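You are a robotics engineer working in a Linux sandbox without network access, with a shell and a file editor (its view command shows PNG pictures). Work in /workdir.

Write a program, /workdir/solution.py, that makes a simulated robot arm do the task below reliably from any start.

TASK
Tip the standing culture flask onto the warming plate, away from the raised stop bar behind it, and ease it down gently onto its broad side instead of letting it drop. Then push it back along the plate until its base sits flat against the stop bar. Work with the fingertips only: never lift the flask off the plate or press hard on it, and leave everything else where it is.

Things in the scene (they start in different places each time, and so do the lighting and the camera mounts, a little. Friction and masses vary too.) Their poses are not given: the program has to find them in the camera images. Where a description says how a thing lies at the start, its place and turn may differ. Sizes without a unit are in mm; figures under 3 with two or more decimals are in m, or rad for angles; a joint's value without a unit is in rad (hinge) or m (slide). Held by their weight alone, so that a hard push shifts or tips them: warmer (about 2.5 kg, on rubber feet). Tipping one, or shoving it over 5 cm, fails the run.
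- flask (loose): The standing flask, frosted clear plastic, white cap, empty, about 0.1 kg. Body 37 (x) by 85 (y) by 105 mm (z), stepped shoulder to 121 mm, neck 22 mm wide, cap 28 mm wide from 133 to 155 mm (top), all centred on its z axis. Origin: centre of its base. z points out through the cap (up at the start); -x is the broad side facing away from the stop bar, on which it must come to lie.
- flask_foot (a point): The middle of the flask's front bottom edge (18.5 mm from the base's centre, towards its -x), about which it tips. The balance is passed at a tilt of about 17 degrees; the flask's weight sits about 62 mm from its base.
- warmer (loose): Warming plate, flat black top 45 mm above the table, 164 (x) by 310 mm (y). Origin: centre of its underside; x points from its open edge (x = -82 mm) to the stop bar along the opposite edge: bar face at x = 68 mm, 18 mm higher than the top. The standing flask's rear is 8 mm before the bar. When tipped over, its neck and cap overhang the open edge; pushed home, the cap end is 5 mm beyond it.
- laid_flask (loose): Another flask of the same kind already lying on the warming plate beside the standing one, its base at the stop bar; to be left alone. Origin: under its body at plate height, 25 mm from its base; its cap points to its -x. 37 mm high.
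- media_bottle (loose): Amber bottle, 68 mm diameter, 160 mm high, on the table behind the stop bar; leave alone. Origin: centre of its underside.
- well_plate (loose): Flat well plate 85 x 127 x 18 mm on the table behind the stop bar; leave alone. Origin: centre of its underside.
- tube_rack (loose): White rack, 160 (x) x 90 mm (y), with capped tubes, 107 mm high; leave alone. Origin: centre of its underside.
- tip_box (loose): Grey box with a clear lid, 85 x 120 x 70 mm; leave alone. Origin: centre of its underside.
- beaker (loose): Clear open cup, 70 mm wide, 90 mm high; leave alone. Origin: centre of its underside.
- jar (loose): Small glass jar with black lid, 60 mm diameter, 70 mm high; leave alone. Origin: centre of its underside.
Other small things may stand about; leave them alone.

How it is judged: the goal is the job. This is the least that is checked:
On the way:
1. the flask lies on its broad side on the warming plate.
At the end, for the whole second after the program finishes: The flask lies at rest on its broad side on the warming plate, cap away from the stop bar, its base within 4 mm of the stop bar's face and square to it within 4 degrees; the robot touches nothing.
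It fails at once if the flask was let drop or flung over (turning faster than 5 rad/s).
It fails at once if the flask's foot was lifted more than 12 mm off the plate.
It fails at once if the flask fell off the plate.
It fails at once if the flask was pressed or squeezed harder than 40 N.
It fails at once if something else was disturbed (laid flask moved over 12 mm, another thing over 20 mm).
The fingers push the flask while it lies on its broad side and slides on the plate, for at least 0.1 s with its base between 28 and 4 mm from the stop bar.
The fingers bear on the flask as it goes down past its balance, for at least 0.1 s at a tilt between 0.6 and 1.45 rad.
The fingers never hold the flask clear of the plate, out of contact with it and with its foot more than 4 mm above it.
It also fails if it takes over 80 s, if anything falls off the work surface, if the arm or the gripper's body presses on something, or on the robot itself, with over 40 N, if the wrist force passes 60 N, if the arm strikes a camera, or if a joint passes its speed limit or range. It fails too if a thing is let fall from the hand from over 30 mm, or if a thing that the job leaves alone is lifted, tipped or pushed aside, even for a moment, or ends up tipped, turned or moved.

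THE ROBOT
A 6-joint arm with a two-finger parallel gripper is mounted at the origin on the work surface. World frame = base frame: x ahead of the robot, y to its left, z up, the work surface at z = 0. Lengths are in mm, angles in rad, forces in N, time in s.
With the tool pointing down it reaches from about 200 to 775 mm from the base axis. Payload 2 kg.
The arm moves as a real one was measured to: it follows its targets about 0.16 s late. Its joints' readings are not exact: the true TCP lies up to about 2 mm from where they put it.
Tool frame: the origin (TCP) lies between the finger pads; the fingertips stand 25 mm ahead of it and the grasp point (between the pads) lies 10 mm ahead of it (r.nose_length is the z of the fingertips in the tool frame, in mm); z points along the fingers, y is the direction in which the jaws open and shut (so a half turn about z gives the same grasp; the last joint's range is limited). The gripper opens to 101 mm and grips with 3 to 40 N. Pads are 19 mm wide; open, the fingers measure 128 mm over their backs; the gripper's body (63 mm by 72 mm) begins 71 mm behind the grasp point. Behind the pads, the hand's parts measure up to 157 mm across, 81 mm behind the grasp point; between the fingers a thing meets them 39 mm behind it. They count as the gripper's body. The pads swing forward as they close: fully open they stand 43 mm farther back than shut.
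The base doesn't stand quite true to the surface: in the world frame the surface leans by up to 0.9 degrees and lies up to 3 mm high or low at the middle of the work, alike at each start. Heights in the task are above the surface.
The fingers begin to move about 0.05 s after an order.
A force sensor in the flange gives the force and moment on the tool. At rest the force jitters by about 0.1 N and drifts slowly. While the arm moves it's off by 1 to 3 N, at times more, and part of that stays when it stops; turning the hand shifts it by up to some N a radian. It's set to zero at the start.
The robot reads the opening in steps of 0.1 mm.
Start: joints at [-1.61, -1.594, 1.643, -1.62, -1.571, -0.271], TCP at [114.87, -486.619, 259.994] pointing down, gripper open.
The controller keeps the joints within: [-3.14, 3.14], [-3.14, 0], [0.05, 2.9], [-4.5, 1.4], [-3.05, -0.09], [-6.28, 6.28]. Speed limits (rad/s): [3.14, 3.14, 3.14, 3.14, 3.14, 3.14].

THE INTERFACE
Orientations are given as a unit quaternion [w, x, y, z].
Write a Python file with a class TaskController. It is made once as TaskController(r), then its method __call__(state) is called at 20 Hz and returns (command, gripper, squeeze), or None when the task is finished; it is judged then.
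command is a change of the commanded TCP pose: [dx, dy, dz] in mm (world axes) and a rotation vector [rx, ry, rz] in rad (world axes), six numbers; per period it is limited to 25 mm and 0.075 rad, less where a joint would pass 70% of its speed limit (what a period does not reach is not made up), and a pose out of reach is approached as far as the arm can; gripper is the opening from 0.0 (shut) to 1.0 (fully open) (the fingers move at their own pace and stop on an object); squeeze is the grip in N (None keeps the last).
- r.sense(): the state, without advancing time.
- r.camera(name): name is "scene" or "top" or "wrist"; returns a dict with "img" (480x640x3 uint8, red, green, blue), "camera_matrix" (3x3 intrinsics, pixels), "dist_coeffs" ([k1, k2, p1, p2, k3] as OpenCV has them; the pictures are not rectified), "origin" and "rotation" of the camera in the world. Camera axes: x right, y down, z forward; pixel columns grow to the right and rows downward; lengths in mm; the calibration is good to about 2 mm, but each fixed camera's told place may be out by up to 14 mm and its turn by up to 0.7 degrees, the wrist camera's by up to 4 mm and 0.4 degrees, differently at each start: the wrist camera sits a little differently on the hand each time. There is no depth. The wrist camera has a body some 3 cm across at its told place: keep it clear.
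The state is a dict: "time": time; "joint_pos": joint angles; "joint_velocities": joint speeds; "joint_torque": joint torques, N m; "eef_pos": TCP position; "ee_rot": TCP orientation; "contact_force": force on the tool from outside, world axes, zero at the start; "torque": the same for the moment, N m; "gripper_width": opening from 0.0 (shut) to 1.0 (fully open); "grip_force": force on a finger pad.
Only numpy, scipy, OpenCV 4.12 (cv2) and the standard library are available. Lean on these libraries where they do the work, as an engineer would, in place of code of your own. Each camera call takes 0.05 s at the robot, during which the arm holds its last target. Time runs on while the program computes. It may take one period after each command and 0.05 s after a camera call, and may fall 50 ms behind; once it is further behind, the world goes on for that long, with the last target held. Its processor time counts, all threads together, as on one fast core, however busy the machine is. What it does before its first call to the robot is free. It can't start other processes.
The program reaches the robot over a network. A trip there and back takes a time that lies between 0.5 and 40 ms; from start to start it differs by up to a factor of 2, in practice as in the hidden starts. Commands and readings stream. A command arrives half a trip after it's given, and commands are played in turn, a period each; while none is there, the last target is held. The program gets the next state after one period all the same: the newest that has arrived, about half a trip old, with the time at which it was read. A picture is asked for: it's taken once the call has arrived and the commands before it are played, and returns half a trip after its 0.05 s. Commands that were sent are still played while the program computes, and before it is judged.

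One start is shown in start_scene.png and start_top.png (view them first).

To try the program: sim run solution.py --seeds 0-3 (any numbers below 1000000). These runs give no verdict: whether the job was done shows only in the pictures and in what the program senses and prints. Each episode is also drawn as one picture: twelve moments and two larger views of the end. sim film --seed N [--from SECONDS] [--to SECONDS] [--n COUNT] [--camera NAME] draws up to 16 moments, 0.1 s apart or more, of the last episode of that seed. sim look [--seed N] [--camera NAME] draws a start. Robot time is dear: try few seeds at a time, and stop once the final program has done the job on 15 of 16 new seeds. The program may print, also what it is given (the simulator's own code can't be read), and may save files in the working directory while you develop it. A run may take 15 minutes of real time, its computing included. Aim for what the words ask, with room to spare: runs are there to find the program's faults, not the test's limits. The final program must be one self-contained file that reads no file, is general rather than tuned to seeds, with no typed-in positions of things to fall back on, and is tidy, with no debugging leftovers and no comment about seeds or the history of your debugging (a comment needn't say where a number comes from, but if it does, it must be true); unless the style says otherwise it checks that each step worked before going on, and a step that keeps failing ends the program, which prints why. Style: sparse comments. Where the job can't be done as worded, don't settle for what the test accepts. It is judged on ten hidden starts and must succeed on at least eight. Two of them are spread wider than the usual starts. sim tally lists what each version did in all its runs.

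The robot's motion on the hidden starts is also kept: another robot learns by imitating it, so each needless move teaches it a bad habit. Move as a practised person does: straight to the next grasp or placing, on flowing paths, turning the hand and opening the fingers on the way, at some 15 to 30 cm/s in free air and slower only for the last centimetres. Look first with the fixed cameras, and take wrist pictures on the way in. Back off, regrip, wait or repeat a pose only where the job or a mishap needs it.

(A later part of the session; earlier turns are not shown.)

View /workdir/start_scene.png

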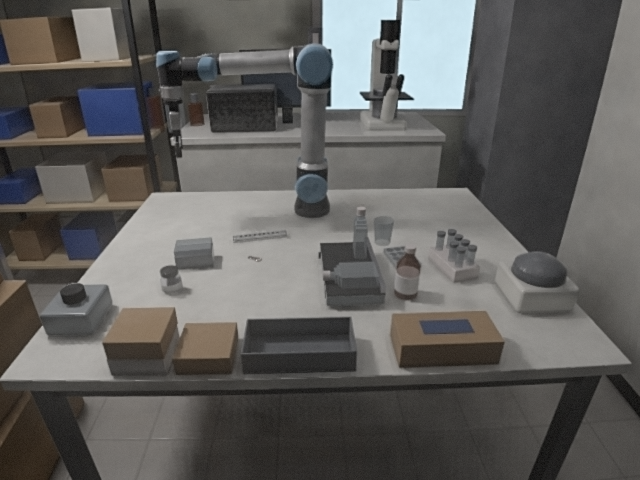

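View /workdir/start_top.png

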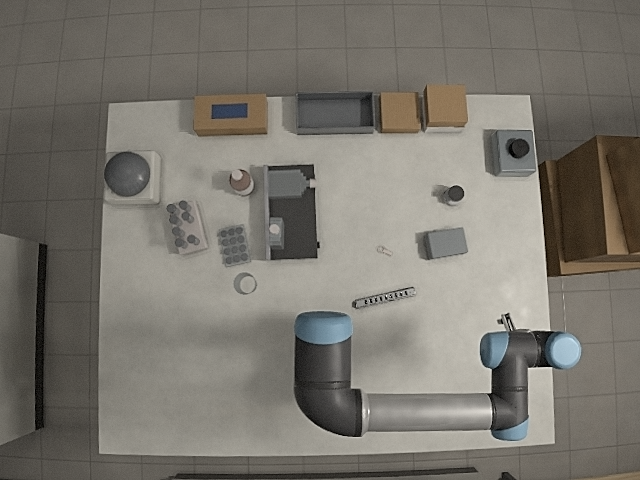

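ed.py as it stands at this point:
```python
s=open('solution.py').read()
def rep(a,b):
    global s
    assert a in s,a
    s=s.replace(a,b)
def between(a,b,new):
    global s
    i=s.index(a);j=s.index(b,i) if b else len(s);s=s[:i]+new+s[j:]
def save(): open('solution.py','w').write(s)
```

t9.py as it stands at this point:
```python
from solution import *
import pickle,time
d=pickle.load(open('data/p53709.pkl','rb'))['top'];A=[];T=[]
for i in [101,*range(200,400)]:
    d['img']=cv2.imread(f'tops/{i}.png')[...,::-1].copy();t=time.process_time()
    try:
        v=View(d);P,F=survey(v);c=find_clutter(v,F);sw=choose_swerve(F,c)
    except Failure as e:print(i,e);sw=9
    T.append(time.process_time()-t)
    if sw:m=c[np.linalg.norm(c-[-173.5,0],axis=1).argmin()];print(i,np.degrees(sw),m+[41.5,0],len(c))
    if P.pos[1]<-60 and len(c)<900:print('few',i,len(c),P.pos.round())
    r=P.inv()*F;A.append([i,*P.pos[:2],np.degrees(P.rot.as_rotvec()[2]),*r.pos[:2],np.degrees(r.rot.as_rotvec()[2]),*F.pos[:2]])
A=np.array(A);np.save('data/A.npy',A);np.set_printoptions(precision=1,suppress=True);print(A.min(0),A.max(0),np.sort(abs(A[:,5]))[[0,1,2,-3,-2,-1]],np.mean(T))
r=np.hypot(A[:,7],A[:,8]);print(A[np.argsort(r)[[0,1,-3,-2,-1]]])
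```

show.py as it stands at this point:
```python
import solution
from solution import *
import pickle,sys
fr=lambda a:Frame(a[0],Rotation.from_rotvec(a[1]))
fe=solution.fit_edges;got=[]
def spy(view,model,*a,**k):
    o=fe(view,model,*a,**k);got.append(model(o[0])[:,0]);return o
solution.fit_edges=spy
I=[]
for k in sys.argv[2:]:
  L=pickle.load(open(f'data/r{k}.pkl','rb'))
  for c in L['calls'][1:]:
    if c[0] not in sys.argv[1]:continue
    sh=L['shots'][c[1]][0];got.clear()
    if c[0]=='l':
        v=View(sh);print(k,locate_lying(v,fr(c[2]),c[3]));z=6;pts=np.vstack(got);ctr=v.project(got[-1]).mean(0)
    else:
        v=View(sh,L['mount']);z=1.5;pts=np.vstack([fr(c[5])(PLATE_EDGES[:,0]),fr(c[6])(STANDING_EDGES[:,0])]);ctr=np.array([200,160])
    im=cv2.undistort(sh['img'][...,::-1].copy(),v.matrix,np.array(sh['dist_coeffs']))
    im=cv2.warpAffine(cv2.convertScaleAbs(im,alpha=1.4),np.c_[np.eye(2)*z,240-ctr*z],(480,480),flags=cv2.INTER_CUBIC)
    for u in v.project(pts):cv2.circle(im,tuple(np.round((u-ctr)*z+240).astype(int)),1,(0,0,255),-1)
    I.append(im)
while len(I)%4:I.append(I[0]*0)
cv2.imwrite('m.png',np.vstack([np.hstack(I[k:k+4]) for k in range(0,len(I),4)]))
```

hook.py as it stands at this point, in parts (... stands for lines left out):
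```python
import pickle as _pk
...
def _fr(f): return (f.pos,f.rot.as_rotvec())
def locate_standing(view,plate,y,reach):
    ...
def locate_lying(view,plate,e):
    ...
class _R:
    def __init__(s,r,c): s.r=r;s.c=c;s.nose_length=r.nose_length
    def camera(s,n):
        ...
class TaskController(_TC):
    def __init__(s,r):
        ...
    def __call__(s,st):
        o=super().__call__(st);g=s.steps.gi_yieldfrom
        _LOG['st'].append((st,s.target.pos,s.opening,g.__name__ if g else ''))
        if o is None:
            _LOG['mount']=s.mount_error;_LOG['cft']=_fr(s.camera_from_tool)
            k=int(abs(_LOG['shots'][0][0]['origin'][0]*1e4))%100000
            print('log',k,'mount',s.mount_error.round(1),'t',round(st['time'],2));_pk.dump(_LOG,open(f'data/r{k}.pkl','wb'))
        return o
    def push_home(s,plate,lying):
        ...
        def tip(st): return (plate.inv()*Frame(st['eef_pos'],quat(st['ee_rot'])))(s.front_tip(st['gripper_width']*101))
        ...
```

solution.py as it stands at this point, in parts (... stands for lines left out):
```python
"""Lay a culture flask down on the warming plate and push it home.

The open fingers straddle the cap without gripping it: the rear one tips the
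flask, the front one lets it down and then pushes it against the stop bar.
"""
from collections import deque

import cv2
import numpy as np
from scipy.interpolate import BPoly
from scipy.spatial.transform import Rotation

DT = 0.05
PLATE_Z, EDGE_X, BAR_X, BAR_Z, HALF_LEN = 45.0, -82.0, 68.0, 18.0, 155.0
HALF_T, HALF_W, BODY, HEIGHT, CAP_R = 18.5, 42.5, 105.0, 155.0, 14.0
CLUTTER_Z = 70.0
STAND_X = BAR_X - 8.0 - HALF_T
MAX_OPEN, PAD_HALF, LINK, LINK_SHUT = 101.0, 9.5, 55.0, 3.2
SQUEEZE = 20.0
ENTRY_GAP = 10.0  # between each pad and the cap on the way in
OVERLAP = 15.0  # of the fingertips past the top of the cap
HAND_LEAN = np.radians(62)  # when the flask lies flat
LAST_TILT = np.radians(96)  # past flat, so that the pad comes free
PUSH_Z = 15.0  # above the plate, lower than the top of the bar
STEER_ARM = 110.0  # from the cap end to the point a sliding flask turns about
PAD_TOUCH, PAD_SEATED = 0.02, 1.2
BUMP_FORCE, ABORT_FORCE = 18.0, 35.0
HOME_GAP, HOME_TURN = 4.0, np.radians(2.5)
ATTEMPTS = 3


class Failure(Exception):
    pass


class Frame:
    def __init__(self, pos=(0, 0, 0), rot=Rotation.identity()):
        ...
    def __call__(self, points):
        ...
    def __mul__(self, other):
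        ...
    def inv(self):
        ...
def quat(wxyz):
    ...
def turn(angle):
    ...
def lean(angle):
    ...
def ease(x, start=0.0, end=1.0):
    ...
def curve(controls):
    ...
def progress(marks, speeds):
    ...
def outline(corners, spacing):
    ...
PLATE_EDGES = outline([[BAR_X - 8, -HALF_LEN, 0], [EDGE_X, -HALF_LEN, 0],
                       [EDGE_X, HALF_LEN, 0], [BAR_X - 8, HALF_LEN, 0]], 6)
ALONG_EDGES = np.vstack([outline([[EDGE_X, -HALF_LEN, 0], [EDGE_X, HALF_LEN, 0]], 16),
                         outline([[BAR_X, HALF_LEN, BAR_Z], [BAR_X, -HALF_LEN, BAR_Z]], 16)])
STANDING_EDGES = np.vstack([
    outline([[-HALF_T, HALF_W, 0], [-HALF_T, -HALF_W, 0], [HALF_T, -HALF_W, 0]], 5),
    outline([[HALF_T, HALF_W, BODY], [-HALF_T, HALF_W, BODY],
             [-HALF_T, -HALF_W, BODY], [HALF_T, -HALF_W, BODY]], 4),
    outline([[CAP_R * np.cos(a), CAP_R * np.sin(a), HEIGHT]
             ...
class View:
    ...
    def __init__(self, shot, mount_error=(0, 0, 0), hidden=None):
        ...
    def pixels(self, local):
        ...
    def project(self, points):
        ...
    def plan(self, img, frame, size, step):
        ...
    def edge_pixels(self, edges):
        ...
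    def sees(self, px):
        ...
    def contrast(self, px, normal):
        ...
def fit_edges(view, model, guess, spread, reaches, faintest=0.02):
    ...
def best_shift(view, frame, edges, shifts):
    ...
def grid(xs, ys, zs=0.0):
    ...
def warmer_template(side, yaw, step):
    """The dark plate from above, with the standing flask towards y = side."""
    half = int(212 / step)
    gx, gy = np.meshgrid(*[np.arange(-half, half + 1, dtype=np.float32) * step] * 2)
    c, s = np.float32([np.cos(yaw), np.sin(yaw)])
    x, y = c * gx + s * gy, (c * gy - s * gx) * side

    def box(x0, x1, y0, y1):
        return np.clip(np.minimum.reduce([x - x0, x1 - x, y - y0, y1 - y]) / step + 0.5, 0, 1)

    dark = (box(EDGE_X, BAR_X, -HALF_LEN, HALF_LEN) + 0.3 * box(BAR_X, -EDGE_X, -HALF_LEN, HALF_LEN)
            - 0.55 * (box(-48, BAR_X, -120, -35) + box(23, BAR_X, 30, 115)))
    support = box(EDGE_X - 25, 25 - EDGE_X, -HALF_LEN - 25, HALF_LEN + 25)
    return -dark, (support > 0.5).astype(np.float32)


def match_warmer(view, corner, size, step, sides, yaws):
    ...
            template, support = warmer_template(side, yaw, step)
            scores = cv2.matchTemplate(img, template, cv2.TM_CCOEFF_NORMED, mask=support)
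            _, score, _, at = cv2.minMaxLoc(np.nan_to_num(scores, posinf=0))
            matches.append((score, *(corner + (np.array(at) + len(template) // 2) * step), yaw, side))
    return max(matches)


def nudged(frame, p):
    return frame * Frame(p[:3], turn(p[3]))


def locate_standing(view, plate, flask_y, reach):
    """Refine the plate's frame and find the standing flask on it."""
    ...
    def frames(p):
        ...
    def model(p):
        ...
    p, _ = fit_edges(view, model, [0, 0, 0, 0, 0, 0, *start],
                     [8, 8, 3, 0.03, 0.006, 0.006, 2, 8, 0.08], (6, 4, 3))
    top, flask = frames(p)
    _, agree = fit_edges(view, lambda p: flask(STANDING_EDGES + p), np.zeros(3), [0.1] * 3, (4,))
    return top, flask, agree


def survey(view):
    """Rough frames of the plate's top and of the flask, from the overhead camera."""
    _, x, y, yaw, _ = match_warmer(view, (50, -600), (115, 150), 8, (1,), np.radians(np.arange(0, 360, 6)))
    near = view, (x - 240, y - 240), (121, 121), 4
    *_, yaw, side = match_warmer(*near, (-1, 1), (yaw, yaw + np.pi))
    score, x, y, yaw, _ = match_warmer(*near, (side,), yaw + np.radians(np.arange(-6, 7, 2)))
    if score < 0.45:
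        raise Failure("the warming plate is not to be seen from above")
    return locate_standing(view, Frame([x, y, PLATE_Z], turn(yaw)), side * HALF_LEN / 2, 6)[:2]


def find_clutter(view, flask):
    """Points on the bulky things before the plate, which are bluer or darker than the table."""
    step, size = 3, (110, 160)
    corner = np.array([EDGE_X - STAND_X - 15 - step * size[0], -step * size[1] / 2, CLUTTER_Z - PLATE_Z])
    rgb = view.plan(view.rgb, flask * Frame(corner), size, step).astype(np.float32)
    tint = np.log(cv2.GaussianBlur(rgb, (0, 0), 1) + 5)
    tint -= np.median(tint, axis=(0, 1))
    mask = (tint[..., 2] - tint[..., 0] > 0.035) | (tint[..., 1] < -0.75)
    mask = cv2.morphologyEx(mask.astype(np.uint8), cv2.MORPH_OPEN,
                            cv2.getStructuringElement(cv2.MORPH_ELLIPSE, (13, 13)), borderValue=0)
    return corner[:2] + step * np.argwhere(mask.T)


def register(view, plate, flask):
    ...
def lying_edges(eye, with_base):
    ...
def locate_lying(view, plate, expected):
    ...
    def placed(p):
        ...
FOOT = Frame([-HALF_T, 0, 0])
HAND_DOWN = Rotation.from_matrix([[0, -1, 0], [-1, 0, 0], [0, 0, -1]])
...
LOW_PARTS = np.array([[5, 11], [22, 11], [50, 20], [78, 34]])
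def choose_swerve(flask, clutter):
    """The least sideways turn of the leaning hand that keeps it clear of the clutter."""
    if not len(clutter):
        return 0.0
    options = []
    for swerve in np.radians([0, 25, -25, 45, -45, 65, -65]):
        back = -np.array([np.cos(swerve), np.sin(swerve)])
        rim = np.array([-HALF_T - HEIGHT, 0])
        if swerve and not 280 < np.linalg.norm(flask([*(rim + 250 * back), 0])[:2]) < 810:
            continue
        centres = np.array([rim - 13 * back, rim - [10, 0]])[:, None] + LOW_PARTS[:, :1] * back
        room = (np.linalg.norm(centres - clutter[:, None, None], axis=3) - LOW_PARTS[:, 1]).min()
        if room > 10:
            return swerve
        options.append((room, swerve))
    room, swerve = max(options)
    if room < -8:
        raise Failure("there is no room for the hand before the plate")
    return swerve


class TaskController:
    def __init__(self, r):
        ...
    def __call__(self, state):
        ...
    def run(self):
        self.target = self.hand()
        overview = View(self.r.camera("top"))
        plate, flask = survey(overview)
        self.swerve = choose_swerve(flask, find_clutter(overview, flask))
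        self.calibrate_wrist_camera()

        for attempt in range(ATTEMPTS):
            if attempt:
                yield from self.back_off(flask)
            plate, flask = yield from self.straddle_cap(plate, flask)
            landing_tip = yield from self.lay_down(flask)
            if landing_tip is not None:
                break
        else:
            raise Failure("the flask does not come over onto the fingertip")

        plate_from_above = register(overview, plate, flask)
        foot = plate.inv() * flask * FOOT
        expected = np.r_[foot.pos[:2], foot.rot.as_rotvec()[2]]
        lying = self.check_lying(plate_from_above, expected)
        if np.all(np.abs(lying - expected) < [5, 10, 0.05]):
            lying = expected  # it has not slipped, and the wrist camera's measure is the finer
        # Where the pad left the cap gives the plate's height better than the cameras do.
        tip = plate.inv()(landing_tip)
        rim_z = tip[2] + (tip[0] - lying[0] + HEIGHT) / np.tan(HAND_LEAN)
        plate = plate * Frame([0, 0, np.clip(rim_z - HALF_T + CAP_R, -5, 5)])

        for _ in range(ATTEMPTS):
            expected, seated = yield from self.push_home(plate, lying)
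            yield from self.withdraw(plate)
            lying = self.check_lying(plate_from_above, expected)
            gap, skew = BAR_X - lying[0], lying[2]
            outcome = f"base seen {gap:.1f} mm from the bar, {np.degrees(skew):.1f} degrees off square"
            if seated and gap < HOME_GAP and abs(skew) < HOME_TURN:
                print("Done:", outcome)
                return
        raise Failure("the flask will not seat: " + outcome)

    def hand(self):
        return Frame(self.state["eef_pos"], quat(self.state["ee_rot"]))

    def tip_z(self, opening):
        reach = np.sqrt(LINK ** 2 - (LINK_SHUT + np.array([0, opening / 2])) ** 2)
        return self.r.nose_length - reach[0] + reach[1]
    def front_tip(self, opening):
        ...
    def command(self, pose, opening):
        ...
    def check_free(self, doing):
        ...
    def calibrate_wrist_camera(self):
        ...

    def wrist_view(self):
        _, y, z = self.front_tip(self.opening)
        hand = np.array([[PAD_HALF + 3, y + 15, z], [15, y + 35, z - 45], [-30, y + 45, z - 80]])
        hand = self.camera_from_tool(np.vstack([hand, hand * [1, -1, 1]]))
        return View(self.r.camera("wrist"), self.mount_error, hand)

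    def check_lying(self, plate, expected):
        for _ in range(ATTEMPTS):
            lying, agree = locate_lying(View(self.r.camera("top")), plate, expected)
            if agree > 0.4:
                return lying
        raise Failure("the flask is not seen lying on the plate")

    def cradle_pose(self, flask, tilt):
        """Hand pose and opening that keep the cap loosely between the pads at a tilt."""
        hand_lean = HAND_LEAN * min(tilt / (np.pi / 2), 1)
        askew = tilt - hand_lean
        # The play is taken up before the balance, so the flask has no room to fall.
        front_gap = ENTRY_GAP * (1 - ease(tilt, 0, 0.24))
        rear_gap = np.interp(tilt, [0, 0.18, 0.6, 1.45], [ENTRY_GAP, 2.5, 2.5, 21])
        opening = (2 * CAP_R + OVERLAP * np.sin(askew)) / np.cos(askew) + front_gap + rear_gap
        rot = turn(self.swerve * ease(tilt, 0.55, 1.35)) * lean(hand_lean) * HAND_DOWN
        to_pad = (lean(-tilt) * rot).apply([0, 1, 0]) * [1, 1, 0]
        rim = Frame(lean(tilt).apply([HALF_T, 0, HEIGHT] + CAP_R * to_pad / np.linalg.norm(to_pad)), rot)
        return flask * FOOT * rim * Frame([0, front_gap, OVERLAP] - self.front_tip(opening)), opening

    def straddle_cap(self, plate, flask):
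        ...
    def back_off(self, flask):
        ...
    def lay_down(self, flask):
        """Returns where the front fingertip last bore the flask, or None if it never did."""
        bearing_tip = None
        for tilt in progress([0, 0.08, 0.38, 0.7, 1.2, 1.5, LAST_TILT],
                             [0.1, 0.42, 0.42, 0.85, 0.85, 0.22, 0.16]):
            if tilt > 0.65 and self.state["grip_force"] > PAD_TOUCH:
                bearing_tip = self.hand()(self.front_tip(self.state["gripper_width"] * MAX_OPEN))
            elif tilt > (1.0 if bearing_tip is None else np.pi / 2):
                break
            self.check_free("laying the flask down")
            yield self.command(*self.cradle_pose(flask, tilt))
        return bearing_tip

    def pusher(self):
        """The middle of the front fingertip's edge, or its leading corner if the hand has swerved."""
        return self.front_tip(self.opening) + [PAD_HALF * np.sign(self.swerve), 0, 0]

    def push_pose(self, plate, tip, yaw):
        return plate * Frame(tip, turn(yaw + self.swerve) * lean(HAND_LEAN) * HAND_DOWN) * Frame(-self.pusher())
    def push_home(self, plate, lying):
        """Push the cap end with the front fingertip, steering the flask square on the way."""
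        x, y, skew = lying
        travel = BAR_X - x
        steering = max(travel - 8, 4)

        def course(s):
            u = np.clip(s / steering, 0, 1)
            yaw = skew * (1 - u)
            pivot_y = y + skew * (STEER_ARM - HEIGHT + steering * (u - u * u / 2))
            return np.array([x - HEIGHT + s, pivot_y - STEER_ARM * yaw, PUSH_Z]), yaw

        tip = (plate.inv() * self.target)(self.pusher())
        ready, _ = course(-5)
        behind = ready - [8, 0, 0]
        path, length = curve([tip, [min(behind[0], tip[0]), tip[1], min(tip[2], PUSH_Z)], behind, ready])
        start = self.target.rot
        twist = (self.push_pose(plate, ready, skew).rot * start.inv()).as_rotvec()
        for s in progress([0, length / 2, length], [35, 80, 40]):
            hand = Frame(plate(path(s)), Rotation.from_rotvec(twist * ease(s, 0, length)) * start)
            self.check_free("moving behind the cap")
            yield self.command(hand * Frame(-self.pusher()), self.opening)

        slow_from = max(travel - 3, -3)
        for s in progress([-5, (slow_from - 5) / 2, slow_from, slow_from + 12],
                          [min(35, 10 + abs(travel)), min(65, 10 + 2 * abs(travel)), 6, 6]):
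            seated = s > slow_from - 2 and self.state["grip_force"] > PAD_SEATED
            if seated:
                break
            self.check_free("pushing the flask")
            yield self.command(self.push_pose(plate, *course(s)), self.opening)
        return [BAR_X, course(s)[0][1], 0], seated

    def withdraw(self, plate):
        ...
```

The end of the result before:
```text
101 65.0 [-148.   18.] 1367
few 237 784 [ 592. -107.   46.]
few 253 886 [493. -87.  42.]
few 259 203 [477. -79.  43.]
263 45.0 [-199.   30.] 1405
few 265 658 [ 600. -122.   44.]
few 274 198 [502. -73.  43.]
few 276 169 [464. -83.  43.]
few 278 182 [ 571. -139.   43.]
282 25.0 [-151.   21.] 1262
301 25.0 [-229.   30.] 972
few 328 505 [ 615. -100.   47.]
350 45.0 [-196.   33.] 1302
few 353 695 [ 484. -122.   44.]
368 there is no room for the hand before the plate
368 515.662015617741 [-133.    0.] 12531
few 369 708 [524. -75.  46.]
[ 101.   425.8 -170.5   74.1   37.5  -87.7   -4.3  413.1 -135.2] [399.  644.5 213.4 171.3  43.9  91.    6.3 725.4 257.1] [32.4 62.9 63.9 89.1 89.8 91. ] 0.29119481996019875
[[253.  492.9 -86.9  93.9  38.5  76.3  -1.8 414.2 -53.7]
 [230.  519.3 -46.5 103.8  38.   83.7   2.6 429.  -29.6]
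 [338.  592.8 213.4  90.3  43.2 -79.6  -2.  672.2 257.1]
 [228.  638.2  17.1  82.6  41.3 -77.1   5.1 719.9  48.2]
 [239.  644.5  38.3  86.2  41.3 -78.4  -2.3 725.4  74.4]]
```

```bash
cd /workdir; cat > t10.py <<'E'
from solution import *
import pickle
d=pickle.load(open('data/p53709.pkl','rb'))['top'];I=[]
for i in (368,277,386):
    d['img']=cv2.imread(f'tops/{i}.png')[...,::-1].copy();v=View(d)
    for side in(1,-1):print(i,side,np.round(sorted([match_warmer(v,(50,-600),(115,150),8,(side,),[a]) for a in np.radians(np.arange(0,360,6))])[::-1][:6],2).tolist())
    I.append(cv2.resize(d['img'][80:340,200:450,::-1],None,fx=2.5,fy=2.5))
cv2.imwrite('m.png',np.hstack(I))
E
OMP_NUM_THREADS=1 python3 t10.py
```

View /workdir/m.png

```text
368 1 [[0.61, 482.0, -8.0, 2.93, 1.0], [0.6, 602.0, -96.0, 4.71, 1.0], [0.59, 610.0, -96.0, 4.82, 1.0], [0.58, 482.0, -8.0, 2.83, 1.0], [0.57, 474.0, -8.0, 3.04, 1.0], [0.53, 610.0, -96.0, 4.61, 1.0]]
368 -1 [[0.6, 618.0, -80.0, 1.57, -1.0], [0.57, 610.0, -80.0, 1.68, -1.0], [0.54, 586.0, -96.0, 4.71, -1.0], [0.54, 602.0, -96.0, 4.82, -1.0], [0.52, 610.0, -80.0, 1.47, -1.0], [0.51, 610.0, -72.0, 1.78, -1.0]]
277 1 [[0.68, 514.0, 0.0, 4.4, 1.0], [0.68, 514.0, 8.0, 4.5, 1.0], [0.65, 514.0, 16.0, 1.36, 1.0], [0.65, 402.0, 120.0, 2.72, 1.0], [0.64, 410.0, 120.0, 2.62, 1.0], [0.64, 506.0, 0.0, 4.29, 1.0]]
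277 -1 [[0.74, 514.0, 16.0, 1.36, -1.0], [0.73, 514.0, 16.0, 1.26, -1.0], [0.65, 522.0, 24.0, 1.15, -1.0], [0.63, 522.0, 16.0, 1.47, -1.0], [0.59, 514.0, 8.0, 4.5, -1.0], [0.58, 506.0, 0.0, 4.4, -1.0]]
386 1 [[0.64, 522.0, -80.0, 4.82, 1.0], [0.6, 386.0, -16.0, 3.04, 1.0], [0.59, 514.0, -72.0, 1.68, 1.0], [0.58, 514.0, -80.0, 4.71, 1.0], [0.58, 386.0, -16.0, 2.93, 1.0], [0.58, 522.0, -88.0, 4.92, 1.0]]
386 -1 [[0.64, 522.0, -72.0, 1.68, -1.0], [0.6, 522.0, -64.0, 1.57, -1.0], [0.59, 514.0, -80.0, 4.82, -1.0], [0.55, 514.0, -72.0, 1.78, -1.0], [0.53, 522.0, -64.0, 1.47, -1.0], [0.53, 514.0, -88.0, 4.92, -1.0]]
```

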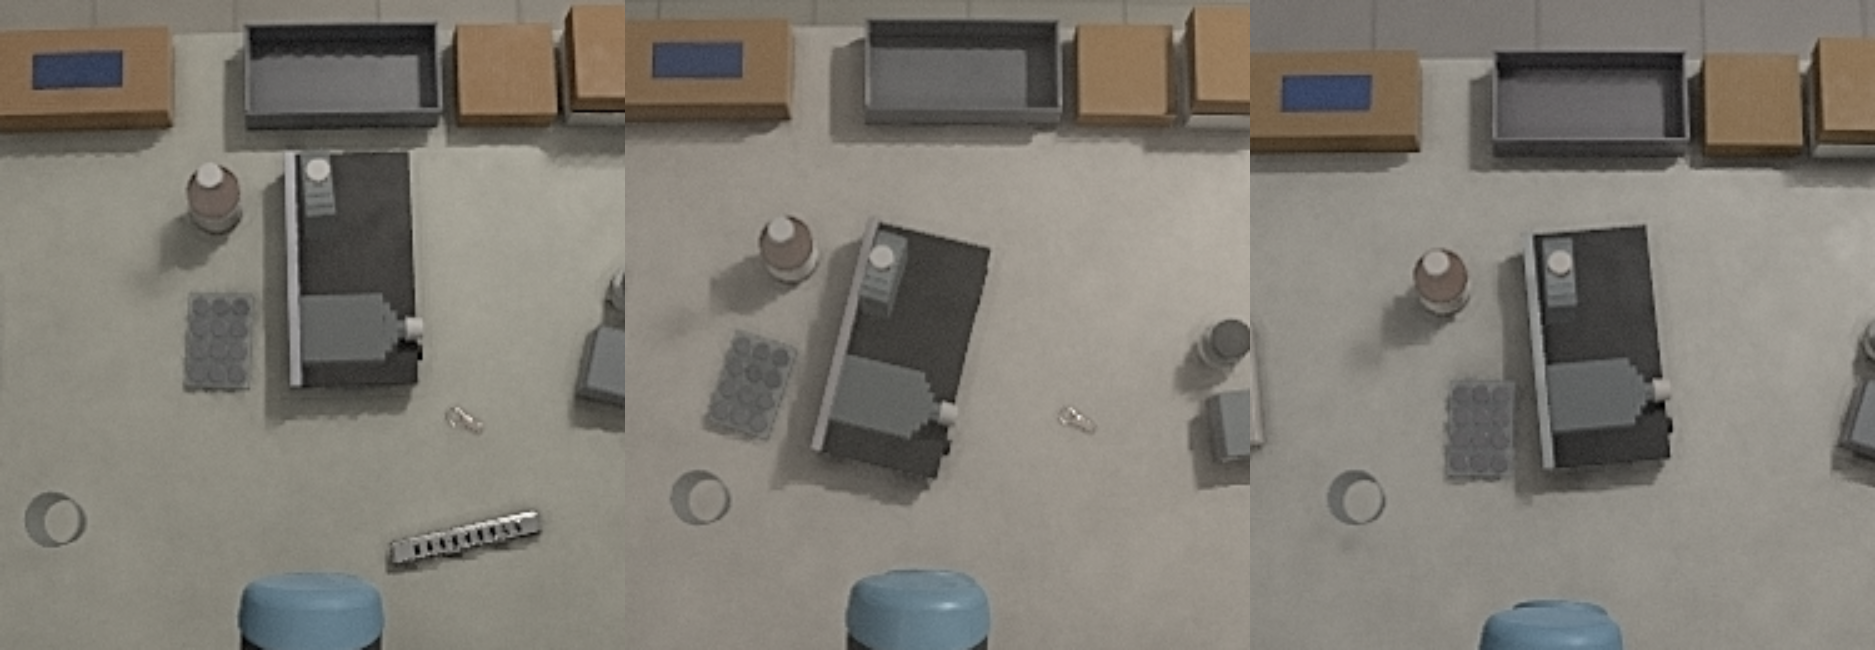

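```bash
cd /workdir; python3 - <<'E'
from ed import *
between("    dark = (box(","def nudged",'''    return 0.8 * (box(-48, BAR_X, -120, -35) + box(23, BAR_X, 30, 115)) - box(EDGE_X, BAR_X, -HALF_LEN, HALF_LEN)


def slopes(img):
    return cv2.merge([cv2.Sobel(img, -1, *axis, scale=1 / 8) for axis in ((1, 0), (0, 1))])


def match_warmer(view, corner, size, step, sides, yaws):
    """The best match of edge directions, as (score, x, y, yaw, side)."""
    img = slopes(view.plan(view.img, Frame([*corner, PLATE_Z]), size, step))
    img /= np.linalg.norm(img, axis=2, keepdims=True) + 0.1
    matches = []
    for side in sides:
        for yaw in yaws:
            template = slopes(warmer_template(side, yaw, step))
            template /= np.linalg.norm(template, axis=2).sum()
            _, score, _, at = cv2.minMaxLoc(cv2.matchTemplate(img, template, cv2.TM_CCORR))
            matches.append((score, *(corner + (np.array(at) + len(template) // 2) * step), yaw, side))
    return max(matches)


''')
rep("int(212 / step)","int(190 / step)")
between('    _, x, y, yaw, _ = match_warmer(view, (50','    if score < 0.45','''    _, x, y, yaw, _ = match_warmer(view, (50, -600), (115, 150), 8, (-1, 1), np.radians(np.arange(0, 360, 5)))
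    score, x, y, yaw, side = match_warmer(view, (x - 220, y - 220), (89, 89), 5, (-1, 1),
                                          yaw + np.radians(np.r_[-4:5:2, 176:185:2]))
''')
rep("score < 0.45","score < 0.3")
save()
E
cat > t10.py <<'E'
from solution import *
import pickle
d=pickle.load(open('data/p53709.pkl','rb'))['top'];M=[]
for i in range(200,400):
    d['img']=cv2.imread(f'tops/{i}.png')[...,::-1].copy();v=View(d)
    g=match_warmer(v,(50,-600),(115,150),8,(-1,1),np.radians(np.arange(65,120,5)))
    b=match_warmer(v,(50,-600),(115,150),8,(-1,1),np.radians(np.r_[-55:60:5,125:240:5]))
    f=[match_warmer(v,(g[1]-220,g[2]-220),(89,89),5,(s*g[4],),g[3]+np.radians(a+np.r_[-4:5:2]))[0] for a in(0,180) for s in(1,-1)]
    M.append([i,g[0],g[0]-b[0],f[0],f[0]-max(f[1:])])
M=np.array(M);np.set_printoptions(precision=2,suppress=True)
for k in(2,3,4):print(M[np.argsort(M[:,k])[:3]])
print(np.median(M,0))
E
export OMP_NUM_THREADS=1; python3 t10.py & python3 t9.py | grep -v few; wait
```

```text
[[303.     0.39   0.11   0.41   0.04]
 [376.     0.36   0.11   0.32   0.  ]
 [284.     0.45   0.12   0.47   0.04]]
[[376.     0.36   0.11   0.32   0.  ]
 [338.     0.39   0.14   0.34  -0.02]
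 [349.     0.41   0.17   0.34   0.01]]
[[242.     0.4    0.14   0.38  -0.02]
 [338.     0.39   0.14   0.34  -0.02]
 [204.     0.39   0.14   0.35  -0.01]]
[299.5    0.51   0.24   0.49   0.06]
101 65.0 [-148.   18.] 1369
204 there is no room for the hand before the plate
204 515.662015617741 [-133.    0.] 2984
263 45.0 [-193.   39.] 1407
282 25.0 [-151.   24.] 1243
301 25.0 [-229.   33.] 972
350 45.0 [-196.   33.] 1302
382 there is no room for the hand before the plate
382 515.662015617741 [-145.    0.] 891
[ 101.   425.8 -170.5 -102.7   37.4 -111.2   -4.3  413.1 -135.2] [399.  644.7 204.5 104.8  44.1 121.2   5.1 725.4 257.1] [ 62.9  63.9  64.9 111.2 114.1 121.2] 0.33978377923880604
[[253.  492.9 -86.9  93.9  38.5  76.2  -1.7 414.2 -53.7]
 [230.  519.4 -46.4 103.8  38.   83.7   2.5 429.  -29.6]
 [228.  638.3  17.1  82.7  41.3 -77.    5.1 720.   48.2]
 [338.  593.2 204.2 -88.8  41.8 114.1  -1.5 708.1 164.8]
 [239.  644.7  38.3  86.2  41.3 -78.1  -2.2 725.4  74.4]]
```

```bash
cd /workdir; python3 - <<'E'
from ed import *
between('def survey','def find_clutter','''def layout_score(view, plate, side):
    """How well the brightness within the plate agrees with a layout of the flasks."""
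    step = 5
    template = warmer_template(side, 0, step)
    half = len(template) // 2
    img = view.plan(view.img, plate * Frame([-half * step, -half * step, BAR_Z]), template.shape, step)
    inside = np.s_[half - 28:half + 29, half - 11:half + 10]
    return np.corrcoef(img[inside].ravel(), template[inside].ravel())[0, 1]


def survey(view):
    """Rough frames of the plate's top and of the flask, from the overhead camera."""
    score, x, y, yaw = match_warmer(view, (50, -600), (115, 150), 8, (-1, 1), np.radians(np.arange(0, 180, 5)))
    if score < 0.25:
        raise Failure("the warming plate is not to be seen from above")
    plate = Frame([x, y, PLATE_Z], turn(yaw))
    reverse = plate * Frame([EDGE_X + BAR_X, 0, 0], turn(np.pi))
    plate, side = max(product((plate, reverse), (-1, 1)), key=lambda layout: layout_score(view, *layout))
    _, x, y, yaw = match_warmer(view, plate.pos[:2] - 210, (106, 106), 4, (side,),
                                plate.rot.as_rotvec()[2] + np.radians(np.arange(-4, 5)))
    return locate_standing(view, Frame([x, y, PLATE_Z], turn(yaw)), side * HALF_LEN / 2, 5)[:2]


''')
rep("step), yaw, side))","step), yaw))");rep("(score, x, y, yaw, side)","(score, x, y, yaw)")
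rep("import deque\n","import deque\nfrom itertools import product\n")
rep('''        centres = np.array([rim - 13 * back, rim - [10, 0]])[:, None] + LOW_PARTS[:, :1] * back
        room = (np.linalg.norm(centres - clutter[:, None, None], axis=3) - LOW_PARTS[:, 1]).min()
        if room > 10:
            return swerve
        options.append((room, swerve))
    room, swerve = max(options)
    if room < -8:''','''        centres = np.array([rim - 13 * back, rim - [7, 0]])[:, None] + LOW_PARTS[:, :1] * back
        room = np.linalg.norm(centres - clutter[:, None, None], axis=3).min(0) - LOW_PARTS[:, 1]
        if room.min() > MARGIN:
            return swerve
        options.append((np.minimum(room, MARGIN).sum(), room.min(), swerve))
    _, tightest, swerve = max(options)
    if tightest < -MARGIN:''')
rep("ATTEMPTS = 3","MARGIN = 10.0  # how far the clutter may be from where it is seen\nATTEMPTS = 3")
rep("course(-5)","course(-4)");rep("ready - [8, 0, 0]","ready - [6, 0, 0]");rep("[-5, (slow_from - 5) / 2","[-4, (slow_from - 4) / 2")
save()
E
for s in $(seq 400 549); do f=$(sim look --seed $s --camera top | cut -d' ' -f2); cp $f tops/$s.png; done
sed -i 's/range(200,400)/range(200,550)/' t9.py; OMP_NUM_THREADS=1 python3 t9.py | grep -v few
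sed -i "s/print('log',k,/print('swerve',round(np.degrees(s.swerve)),'log',k,/" hook.py; sed -i '1a np.set_printoptions(suppress=True)' hook.py; cat solution.py hook.py > dev.py; sim run dev.py --seeds 101; sim run dev.py --seeds 350
```

```text
101 65.0 [-148.   18.] 1348
263 45.0 [-199.   30.] 1411
282 25.0 [-151.   21.] 1256
301 25.0 [-232.   27.] 960
350 45.0 [-196.   33.] 1317
440 25.0 [-139.   30.] 1177
448 -45.0 [-244.   12.] 1310
466 45.0 [-232.   21.] 1264
478 65.0 [-208.    0.] 1112
504 there is no room for the hand before the plate
504 515.662015617741 [-133.    0.] 8021
[ 101.   425.8 -170.5   73.8   37.5  -87.8   -4.3  394.4 -135.1] [549.  644.6 213.4 104.8  46.8  91.    5.1 725.4 257.1] [62.9 63.1 63.8 89.7 89.9 91. ] 0.17871004545014277
[[253.  492.7 -86.9  94.   38.6  75.9  -1.9 414.3 -53.7]
 [408.  480.   -7.8  73.8  41.9  69.5   1.5 424.9  51.8]
 [338.  592.8 213.4  90.3  43.3 -79.5  -2.1 672.1 257. ]
 [228.  638.2  17.   82.7  41.2 -77.2   5.1 720.   48.2]
 [239.  644.6  38.3  86.2  41.4 -78.2  -2.5 725.4  74.5]]
seed 101: ran (16.99 s, 0.14 s of it while the program computed)
  peaks (forces smoothed over 0.04 s; joint_speed as a share of its limit): {'wrist_N': 4.14, 'joint_speed': 0.32}
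  printed:
    stand [ 491.8 -107.6   44.2] [92.7  0.1  0. ] [40.7 71.6  0. ] -0.9 agree 0.56
    stand [ 487.8 -103.1   40.4] [93.2 -0.1  0.2] [42.1 69.4  0. ] -1.2 agree 0.84
    lying exp [23.6 69.7 -1.2] got [23.9 69.7 -1. ] agree 0.54
    push plate z 44.1
    lay pad: .........20......0000.....000000000001111111111111111111111111
    overlap at landing 9.6 vz -32.0 touch x 17.0 seat x 61.9 slide N 0.32
    lying exp [68.  70.3  0. ] got [36.6 69.6  0.9] agree 0.39
    lying exp [68.  70.3  0. ] got [35.9 70.6  1.5] agree 0.43
    push plate z 44.1
    lay pad: .........20......0000.....000000000001111111111111111111111111
    overlap at landing -2.7 vz -32.0 touch x 61.5 seat x 61.9 slide N 0.46
    lying exp [68.  69.8  0. ] got [36.9 69.7  0.8] agree 0.4
    lying exp [68.  69.8  0. ] got [36.1 70.7  1.5] agree 0.4
    lying exp [68.  69.8  0. ] got [36.  71.5  1.4] agree 0.42
    push plate z 44.1
    lay pad: .........20......0000.....000000000001111111111111111111111111
    overlap at landing -2.8 vz -32.0 touch x 61.5 seat x 61.9 slide N 0.35
    lying exp [68.  70.7  0. ] got [37.1 69.5  0.5] agree 0.42
    Stopped: the flask will not seat: base seen 30.9 mm from the bar, 0.5 degrees off square
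    swerve 45 log 28255 mount [-0.9 -3.   0.5] t 15.61
seed 101 drawn, picture: /workdir/pics/film_14_101.png
1 run
seed 350: ran (11.12 s, 0.15 s of it while the program computed)
  peaks (forces smoothed over 0.04 s; joint_speed as a share of its limit): {'wrist_N': 4.34, 'joint_speed': 0.33}
  printed:
    stand [513.6 -95.6  44.6] [95.2  0.1 -0.1] [40.4 85.7  0. ] -3.8 agree 0.64
    stand [515.4 -98.3  42.1] [95.5 -0.2  0.2] [41.6 83.8  0. ] -4.4 agree 0.93
    lying exp [23.2 85.3 -4.4] got [23.9 86.  -4.4] agree 0.65
    push plate z 44.5
    lay pad: ..........0.......0000..10.000000000000000000111111111111111111
    overlap at landing 10.2 vz -30.0 touch x 18.0 seat x 61.2 slide N 0.21
    lying exp [68.  87.3  0. ] got [67.2 86.6 -0. ] agree 0.58
    Done: base seen 0.8 mm from the bar, -0.0 degrees off square
    swerve 45 log 50688 mount [ 3.2 -1.4  0.5] t 9.74
seed 350 drawn, picture: /workdir/pics/film_15_350.png
1 run
```

```bash
cd /workdir; python3 show.py l 28255 50688 >/dev/null; python3 -c "
import cv2,numpy as np
m=cv2.imread('m.png');t=cv2.resize(cv2.imread('tops/504.png')[60:400,200:540],(480,480))
m[-480:,-480:]=t;cv2.imwrite('m.png',m)"
```

View /workdir/pics/film_14_101.png

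View /workdir/m.png

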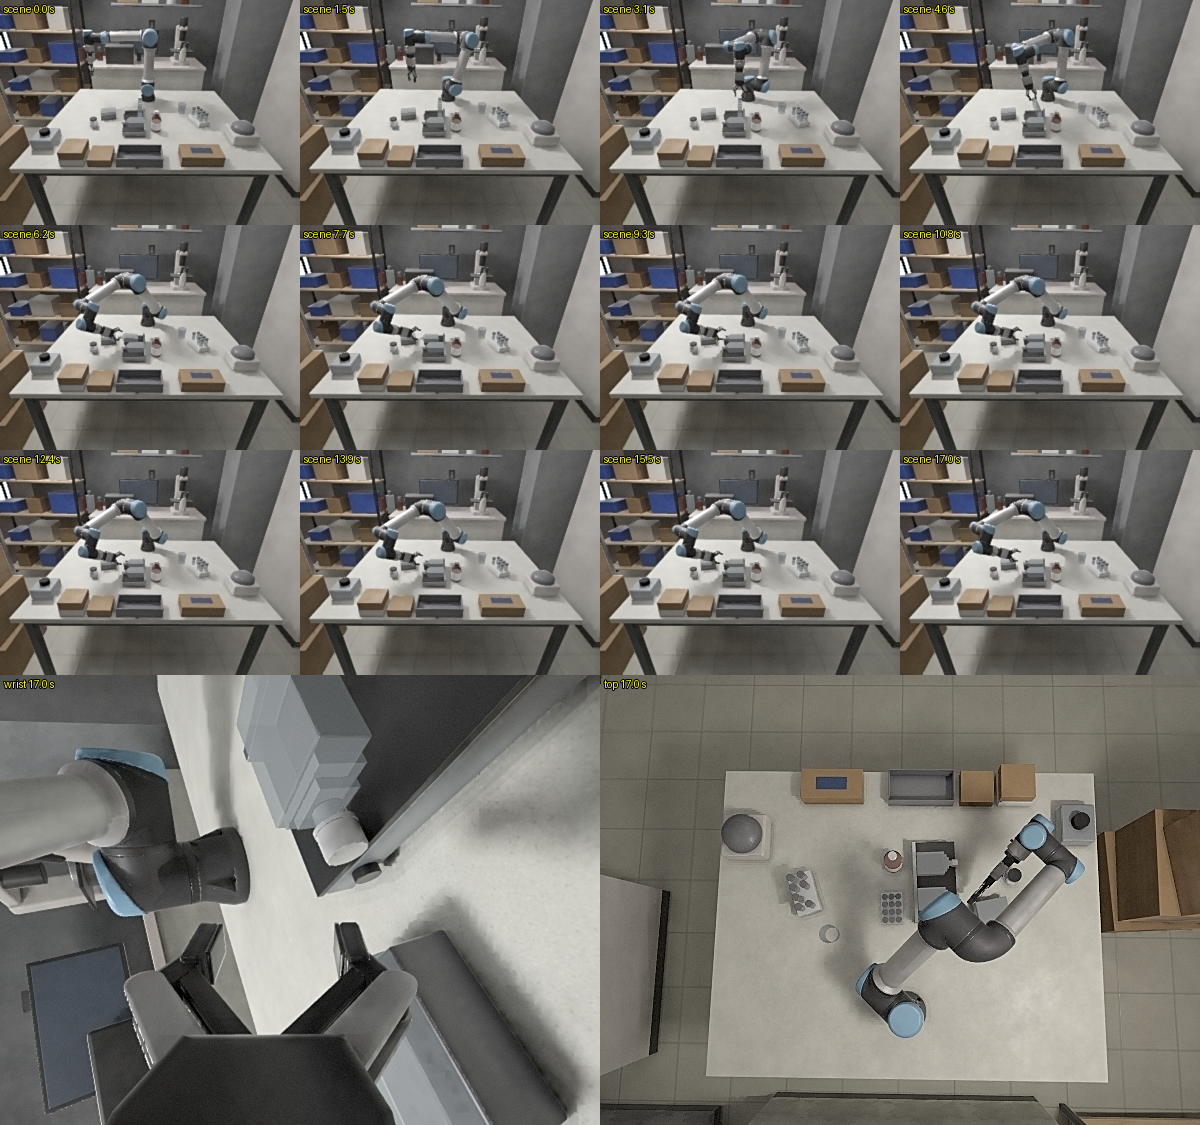

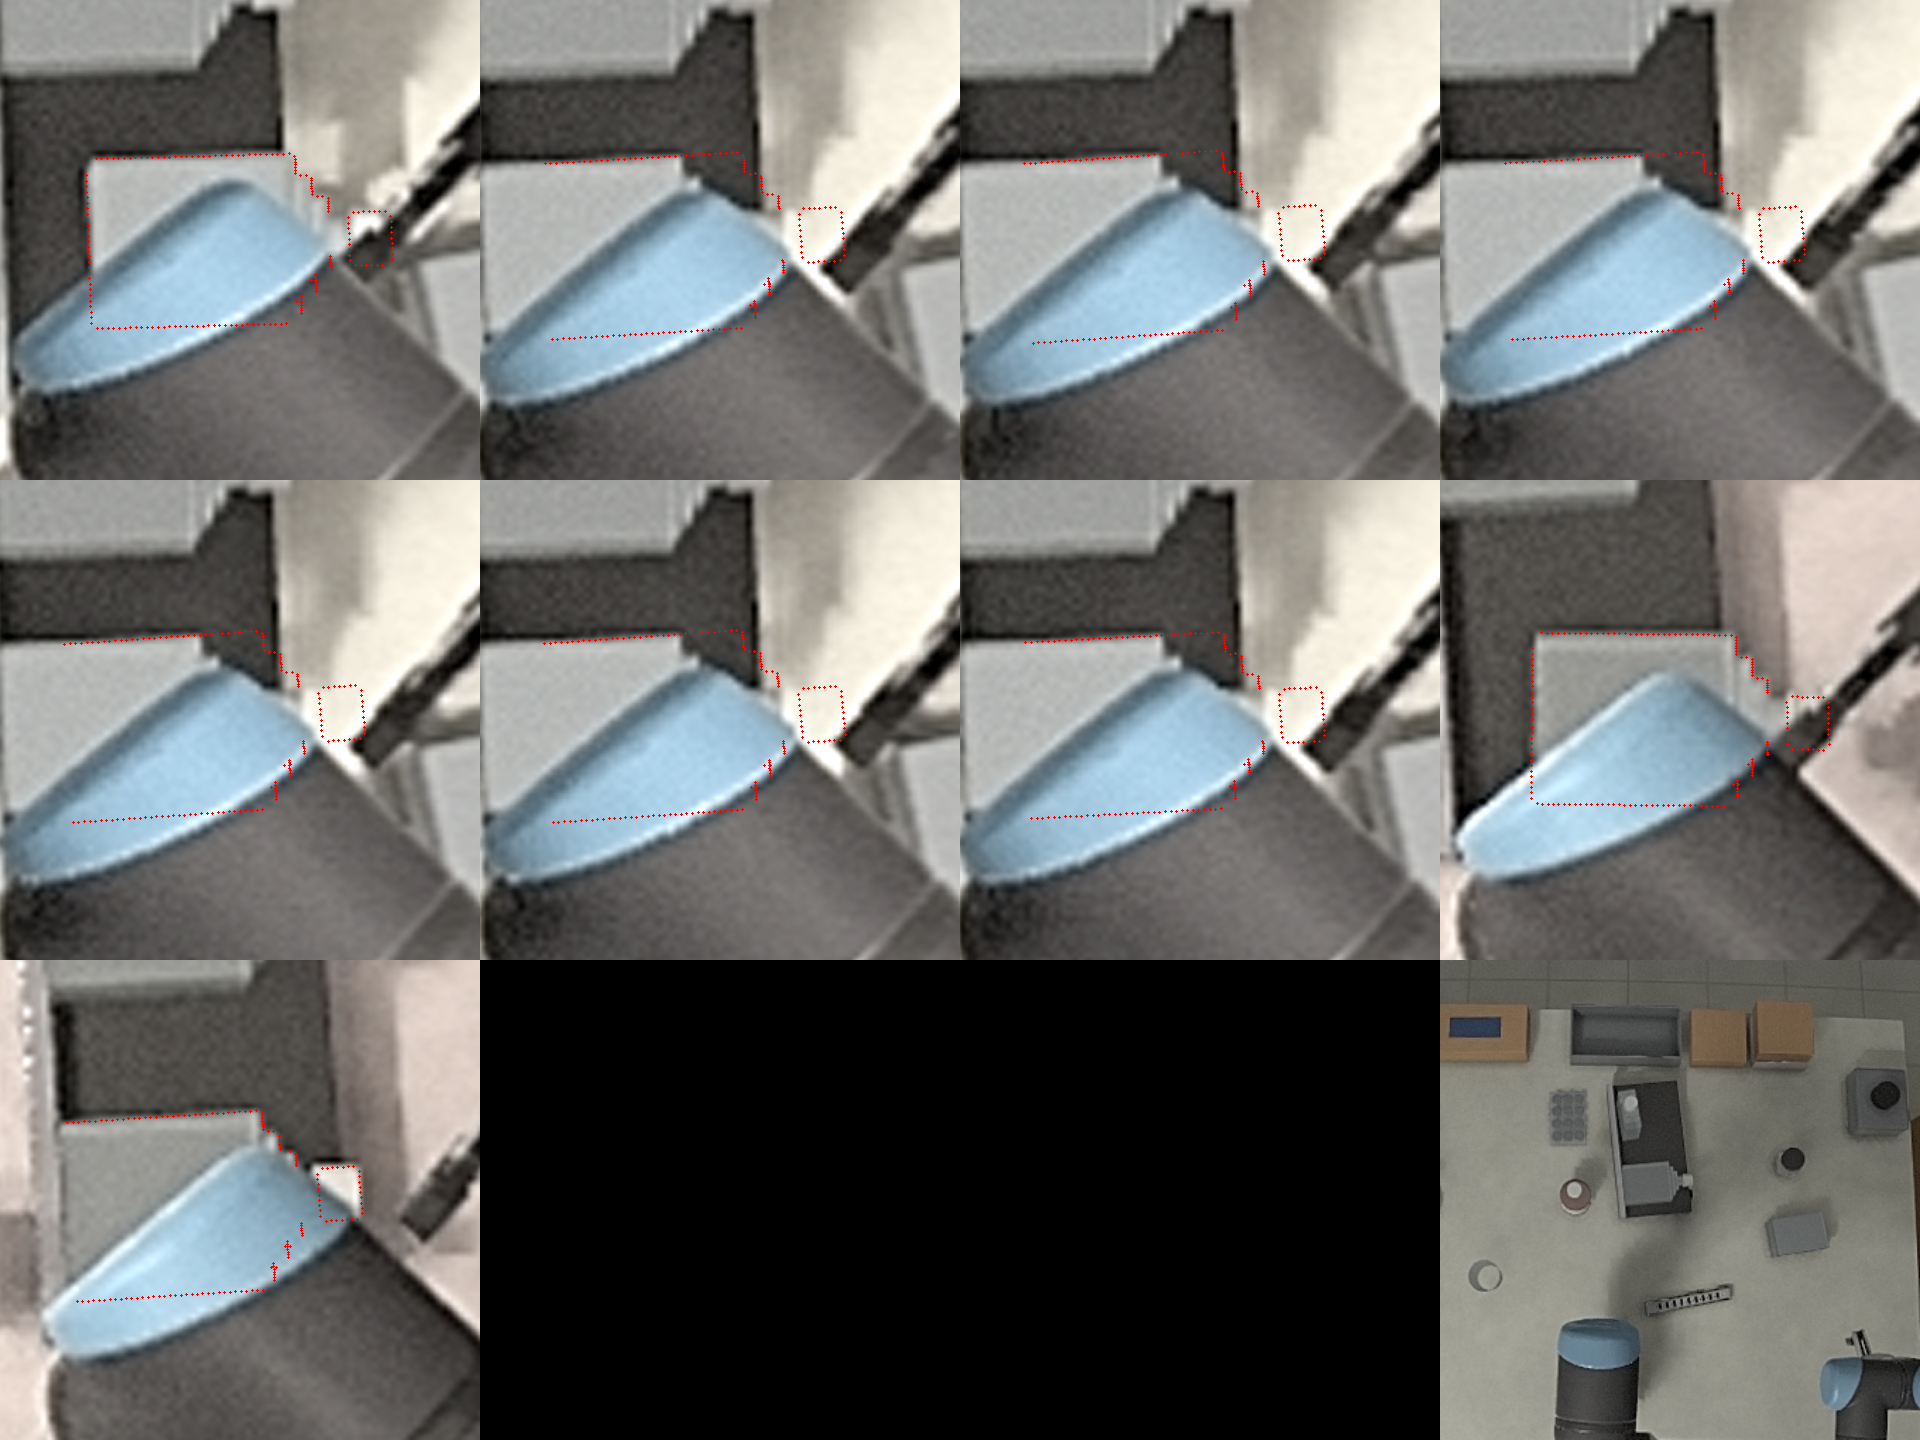

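```bash
cd /workdir; python3 - <<'E'
from ed import *
between('        lying = self.check_lying(plate_from_above, expected)\n        if np.all','    def hand(self)','''        lying = self.look_for_lying(plate_from_above, expected)
        if lying is None or np.all(np.abs(lying - expected) < [5, 10, 0.05]):
            lying = expected  # no slip is seen, and the wrist camera's measure is the finer
        # Where the pad left the cap gives the plate's height better than the cameras do.
        rim, slope = plate.inv()(landing_rim), np.cos(self.swerve) / np.tan(HAND_LEAN)
        rise = rim[2] - HALF_T + (rim[0] - lying[0] + HEIGHT) * slope
        if abs(rise) > 11:
            raise Failure(f"the flask left the fingertip {rise:.0f} mm above the plate")
        plate = plate * Frame([0, 0, rise])

        for _ in range(ATTEMPTS):
            lying, seated = yield from self.push_home(plate, lying)
            yield from self.withdraw(plate)
            seen = self.look_for_lying(plate_from_above, lying)
            outcome = "the bar was felt" if seated else "the bar was not felt"
            if seen is not None:
                lying = seen
                outcome += f"; seen {BAR_X - seen[0]:.1f} mm from it, {np.degrees(seen[2]):.1f} degrees off square"
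            if seated and BAR_X - lying[0] < HOME_GAP and abs(lying[2]) < HOME_TURN:
                print("Done:", outcome)
                return
        raise Failure("the flask will not seat: " + outcome)

''')
between('    def check_lying','    def cradle_pose','''    def look_for_lying(self, plate, expected):
        """None if the flask is not plain to see, as when the elbow is over it."""
        lying, agree = locate_lying(View(self.r.camera("top")), plate, expected)
        return lying if agree > 0.6 else None

''')
between('        """Returns where the front','    def pusher','''        """Returns where the cap end was when the pad last bore it, or None if it never did."""
        flat, _ = self.cradle_pose(flask, np.pi / 2)
        cap_in_hand = (flat.inv() * flask * FOOT)([-HEIGHT, 0, HALF_T])
        cap_end = None
        for tilt in progress([0, 0.08, 0.38, 0.7, 1.2, 1.49, LAST_TILT],
                             [0.1, 0.42, 0.42, 0.85, 0.85, 0.22, 0.16]):
            if tilt > 0.65 and self.state["grip_force"] > PAD_TOUCH:
                cap_end = self.hand()(cap_in_hand)
            elif tilt > (1.0 if cap_end is None else np.pi / 2):
                break
            self.check_free("laying the flask down")
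            yield self.command(*self.cradle_pose(flask, tilt))
        return cap_end

''')
rep('landing_tip = yield','cap_end = yield');rep('if landing_tip is','if cap_end is')
rep('rim, slope = plate.inv()(landing_rim)','cap_end, slope = plate.inv()(cap_end)');rep('rim[2] - HALF_T + (rim[0]','cap_end[2] - HALF_T + (cap_end[0]')
save()
from solution import *
import pickle
d=pickle.load(open('data/p53709.pkl','rb'))['top'];I=[]
for i in (504,448,440,478,219):
    d['img']=cv2.imread(f'tops/{i}.png')[...,::-1].copy();v=View(d);P,F=survey(v);c=find_clutter(v,F)
    corner=np.array([-138.5-330,-240,25]);rgb=v.plan(v.rgb,F*Frame(corner),(110,160),3);t=np.log(cv2.GaussianBlur(rgb.astype(np.float32),(0,0),1)+5);b=t[...,2]-t[...,0]
    m=np.median(t,(0,1));print(np.median(b),m[2]-m[0]);b-=np.median(b)
    I.append(cv2.resize(np.vstack([rgb[...,::-1],cv2.cvtColor(np.clip(100+b*1200,0,255).astype(np.uint8),cv2.COLOR_GRAY2BGR)]),None,fx=3,fy=3))
cv2.imwrite('m.png',np.hstack(I))
E
```

View /workdir/m.png

```text
-0.08883786 -0.12481737
-0.051455736 -0.057634354
-0.059772015 -0.059822083
-0.07868338 -0.07923269
-0.04633379 -0.04777336
```

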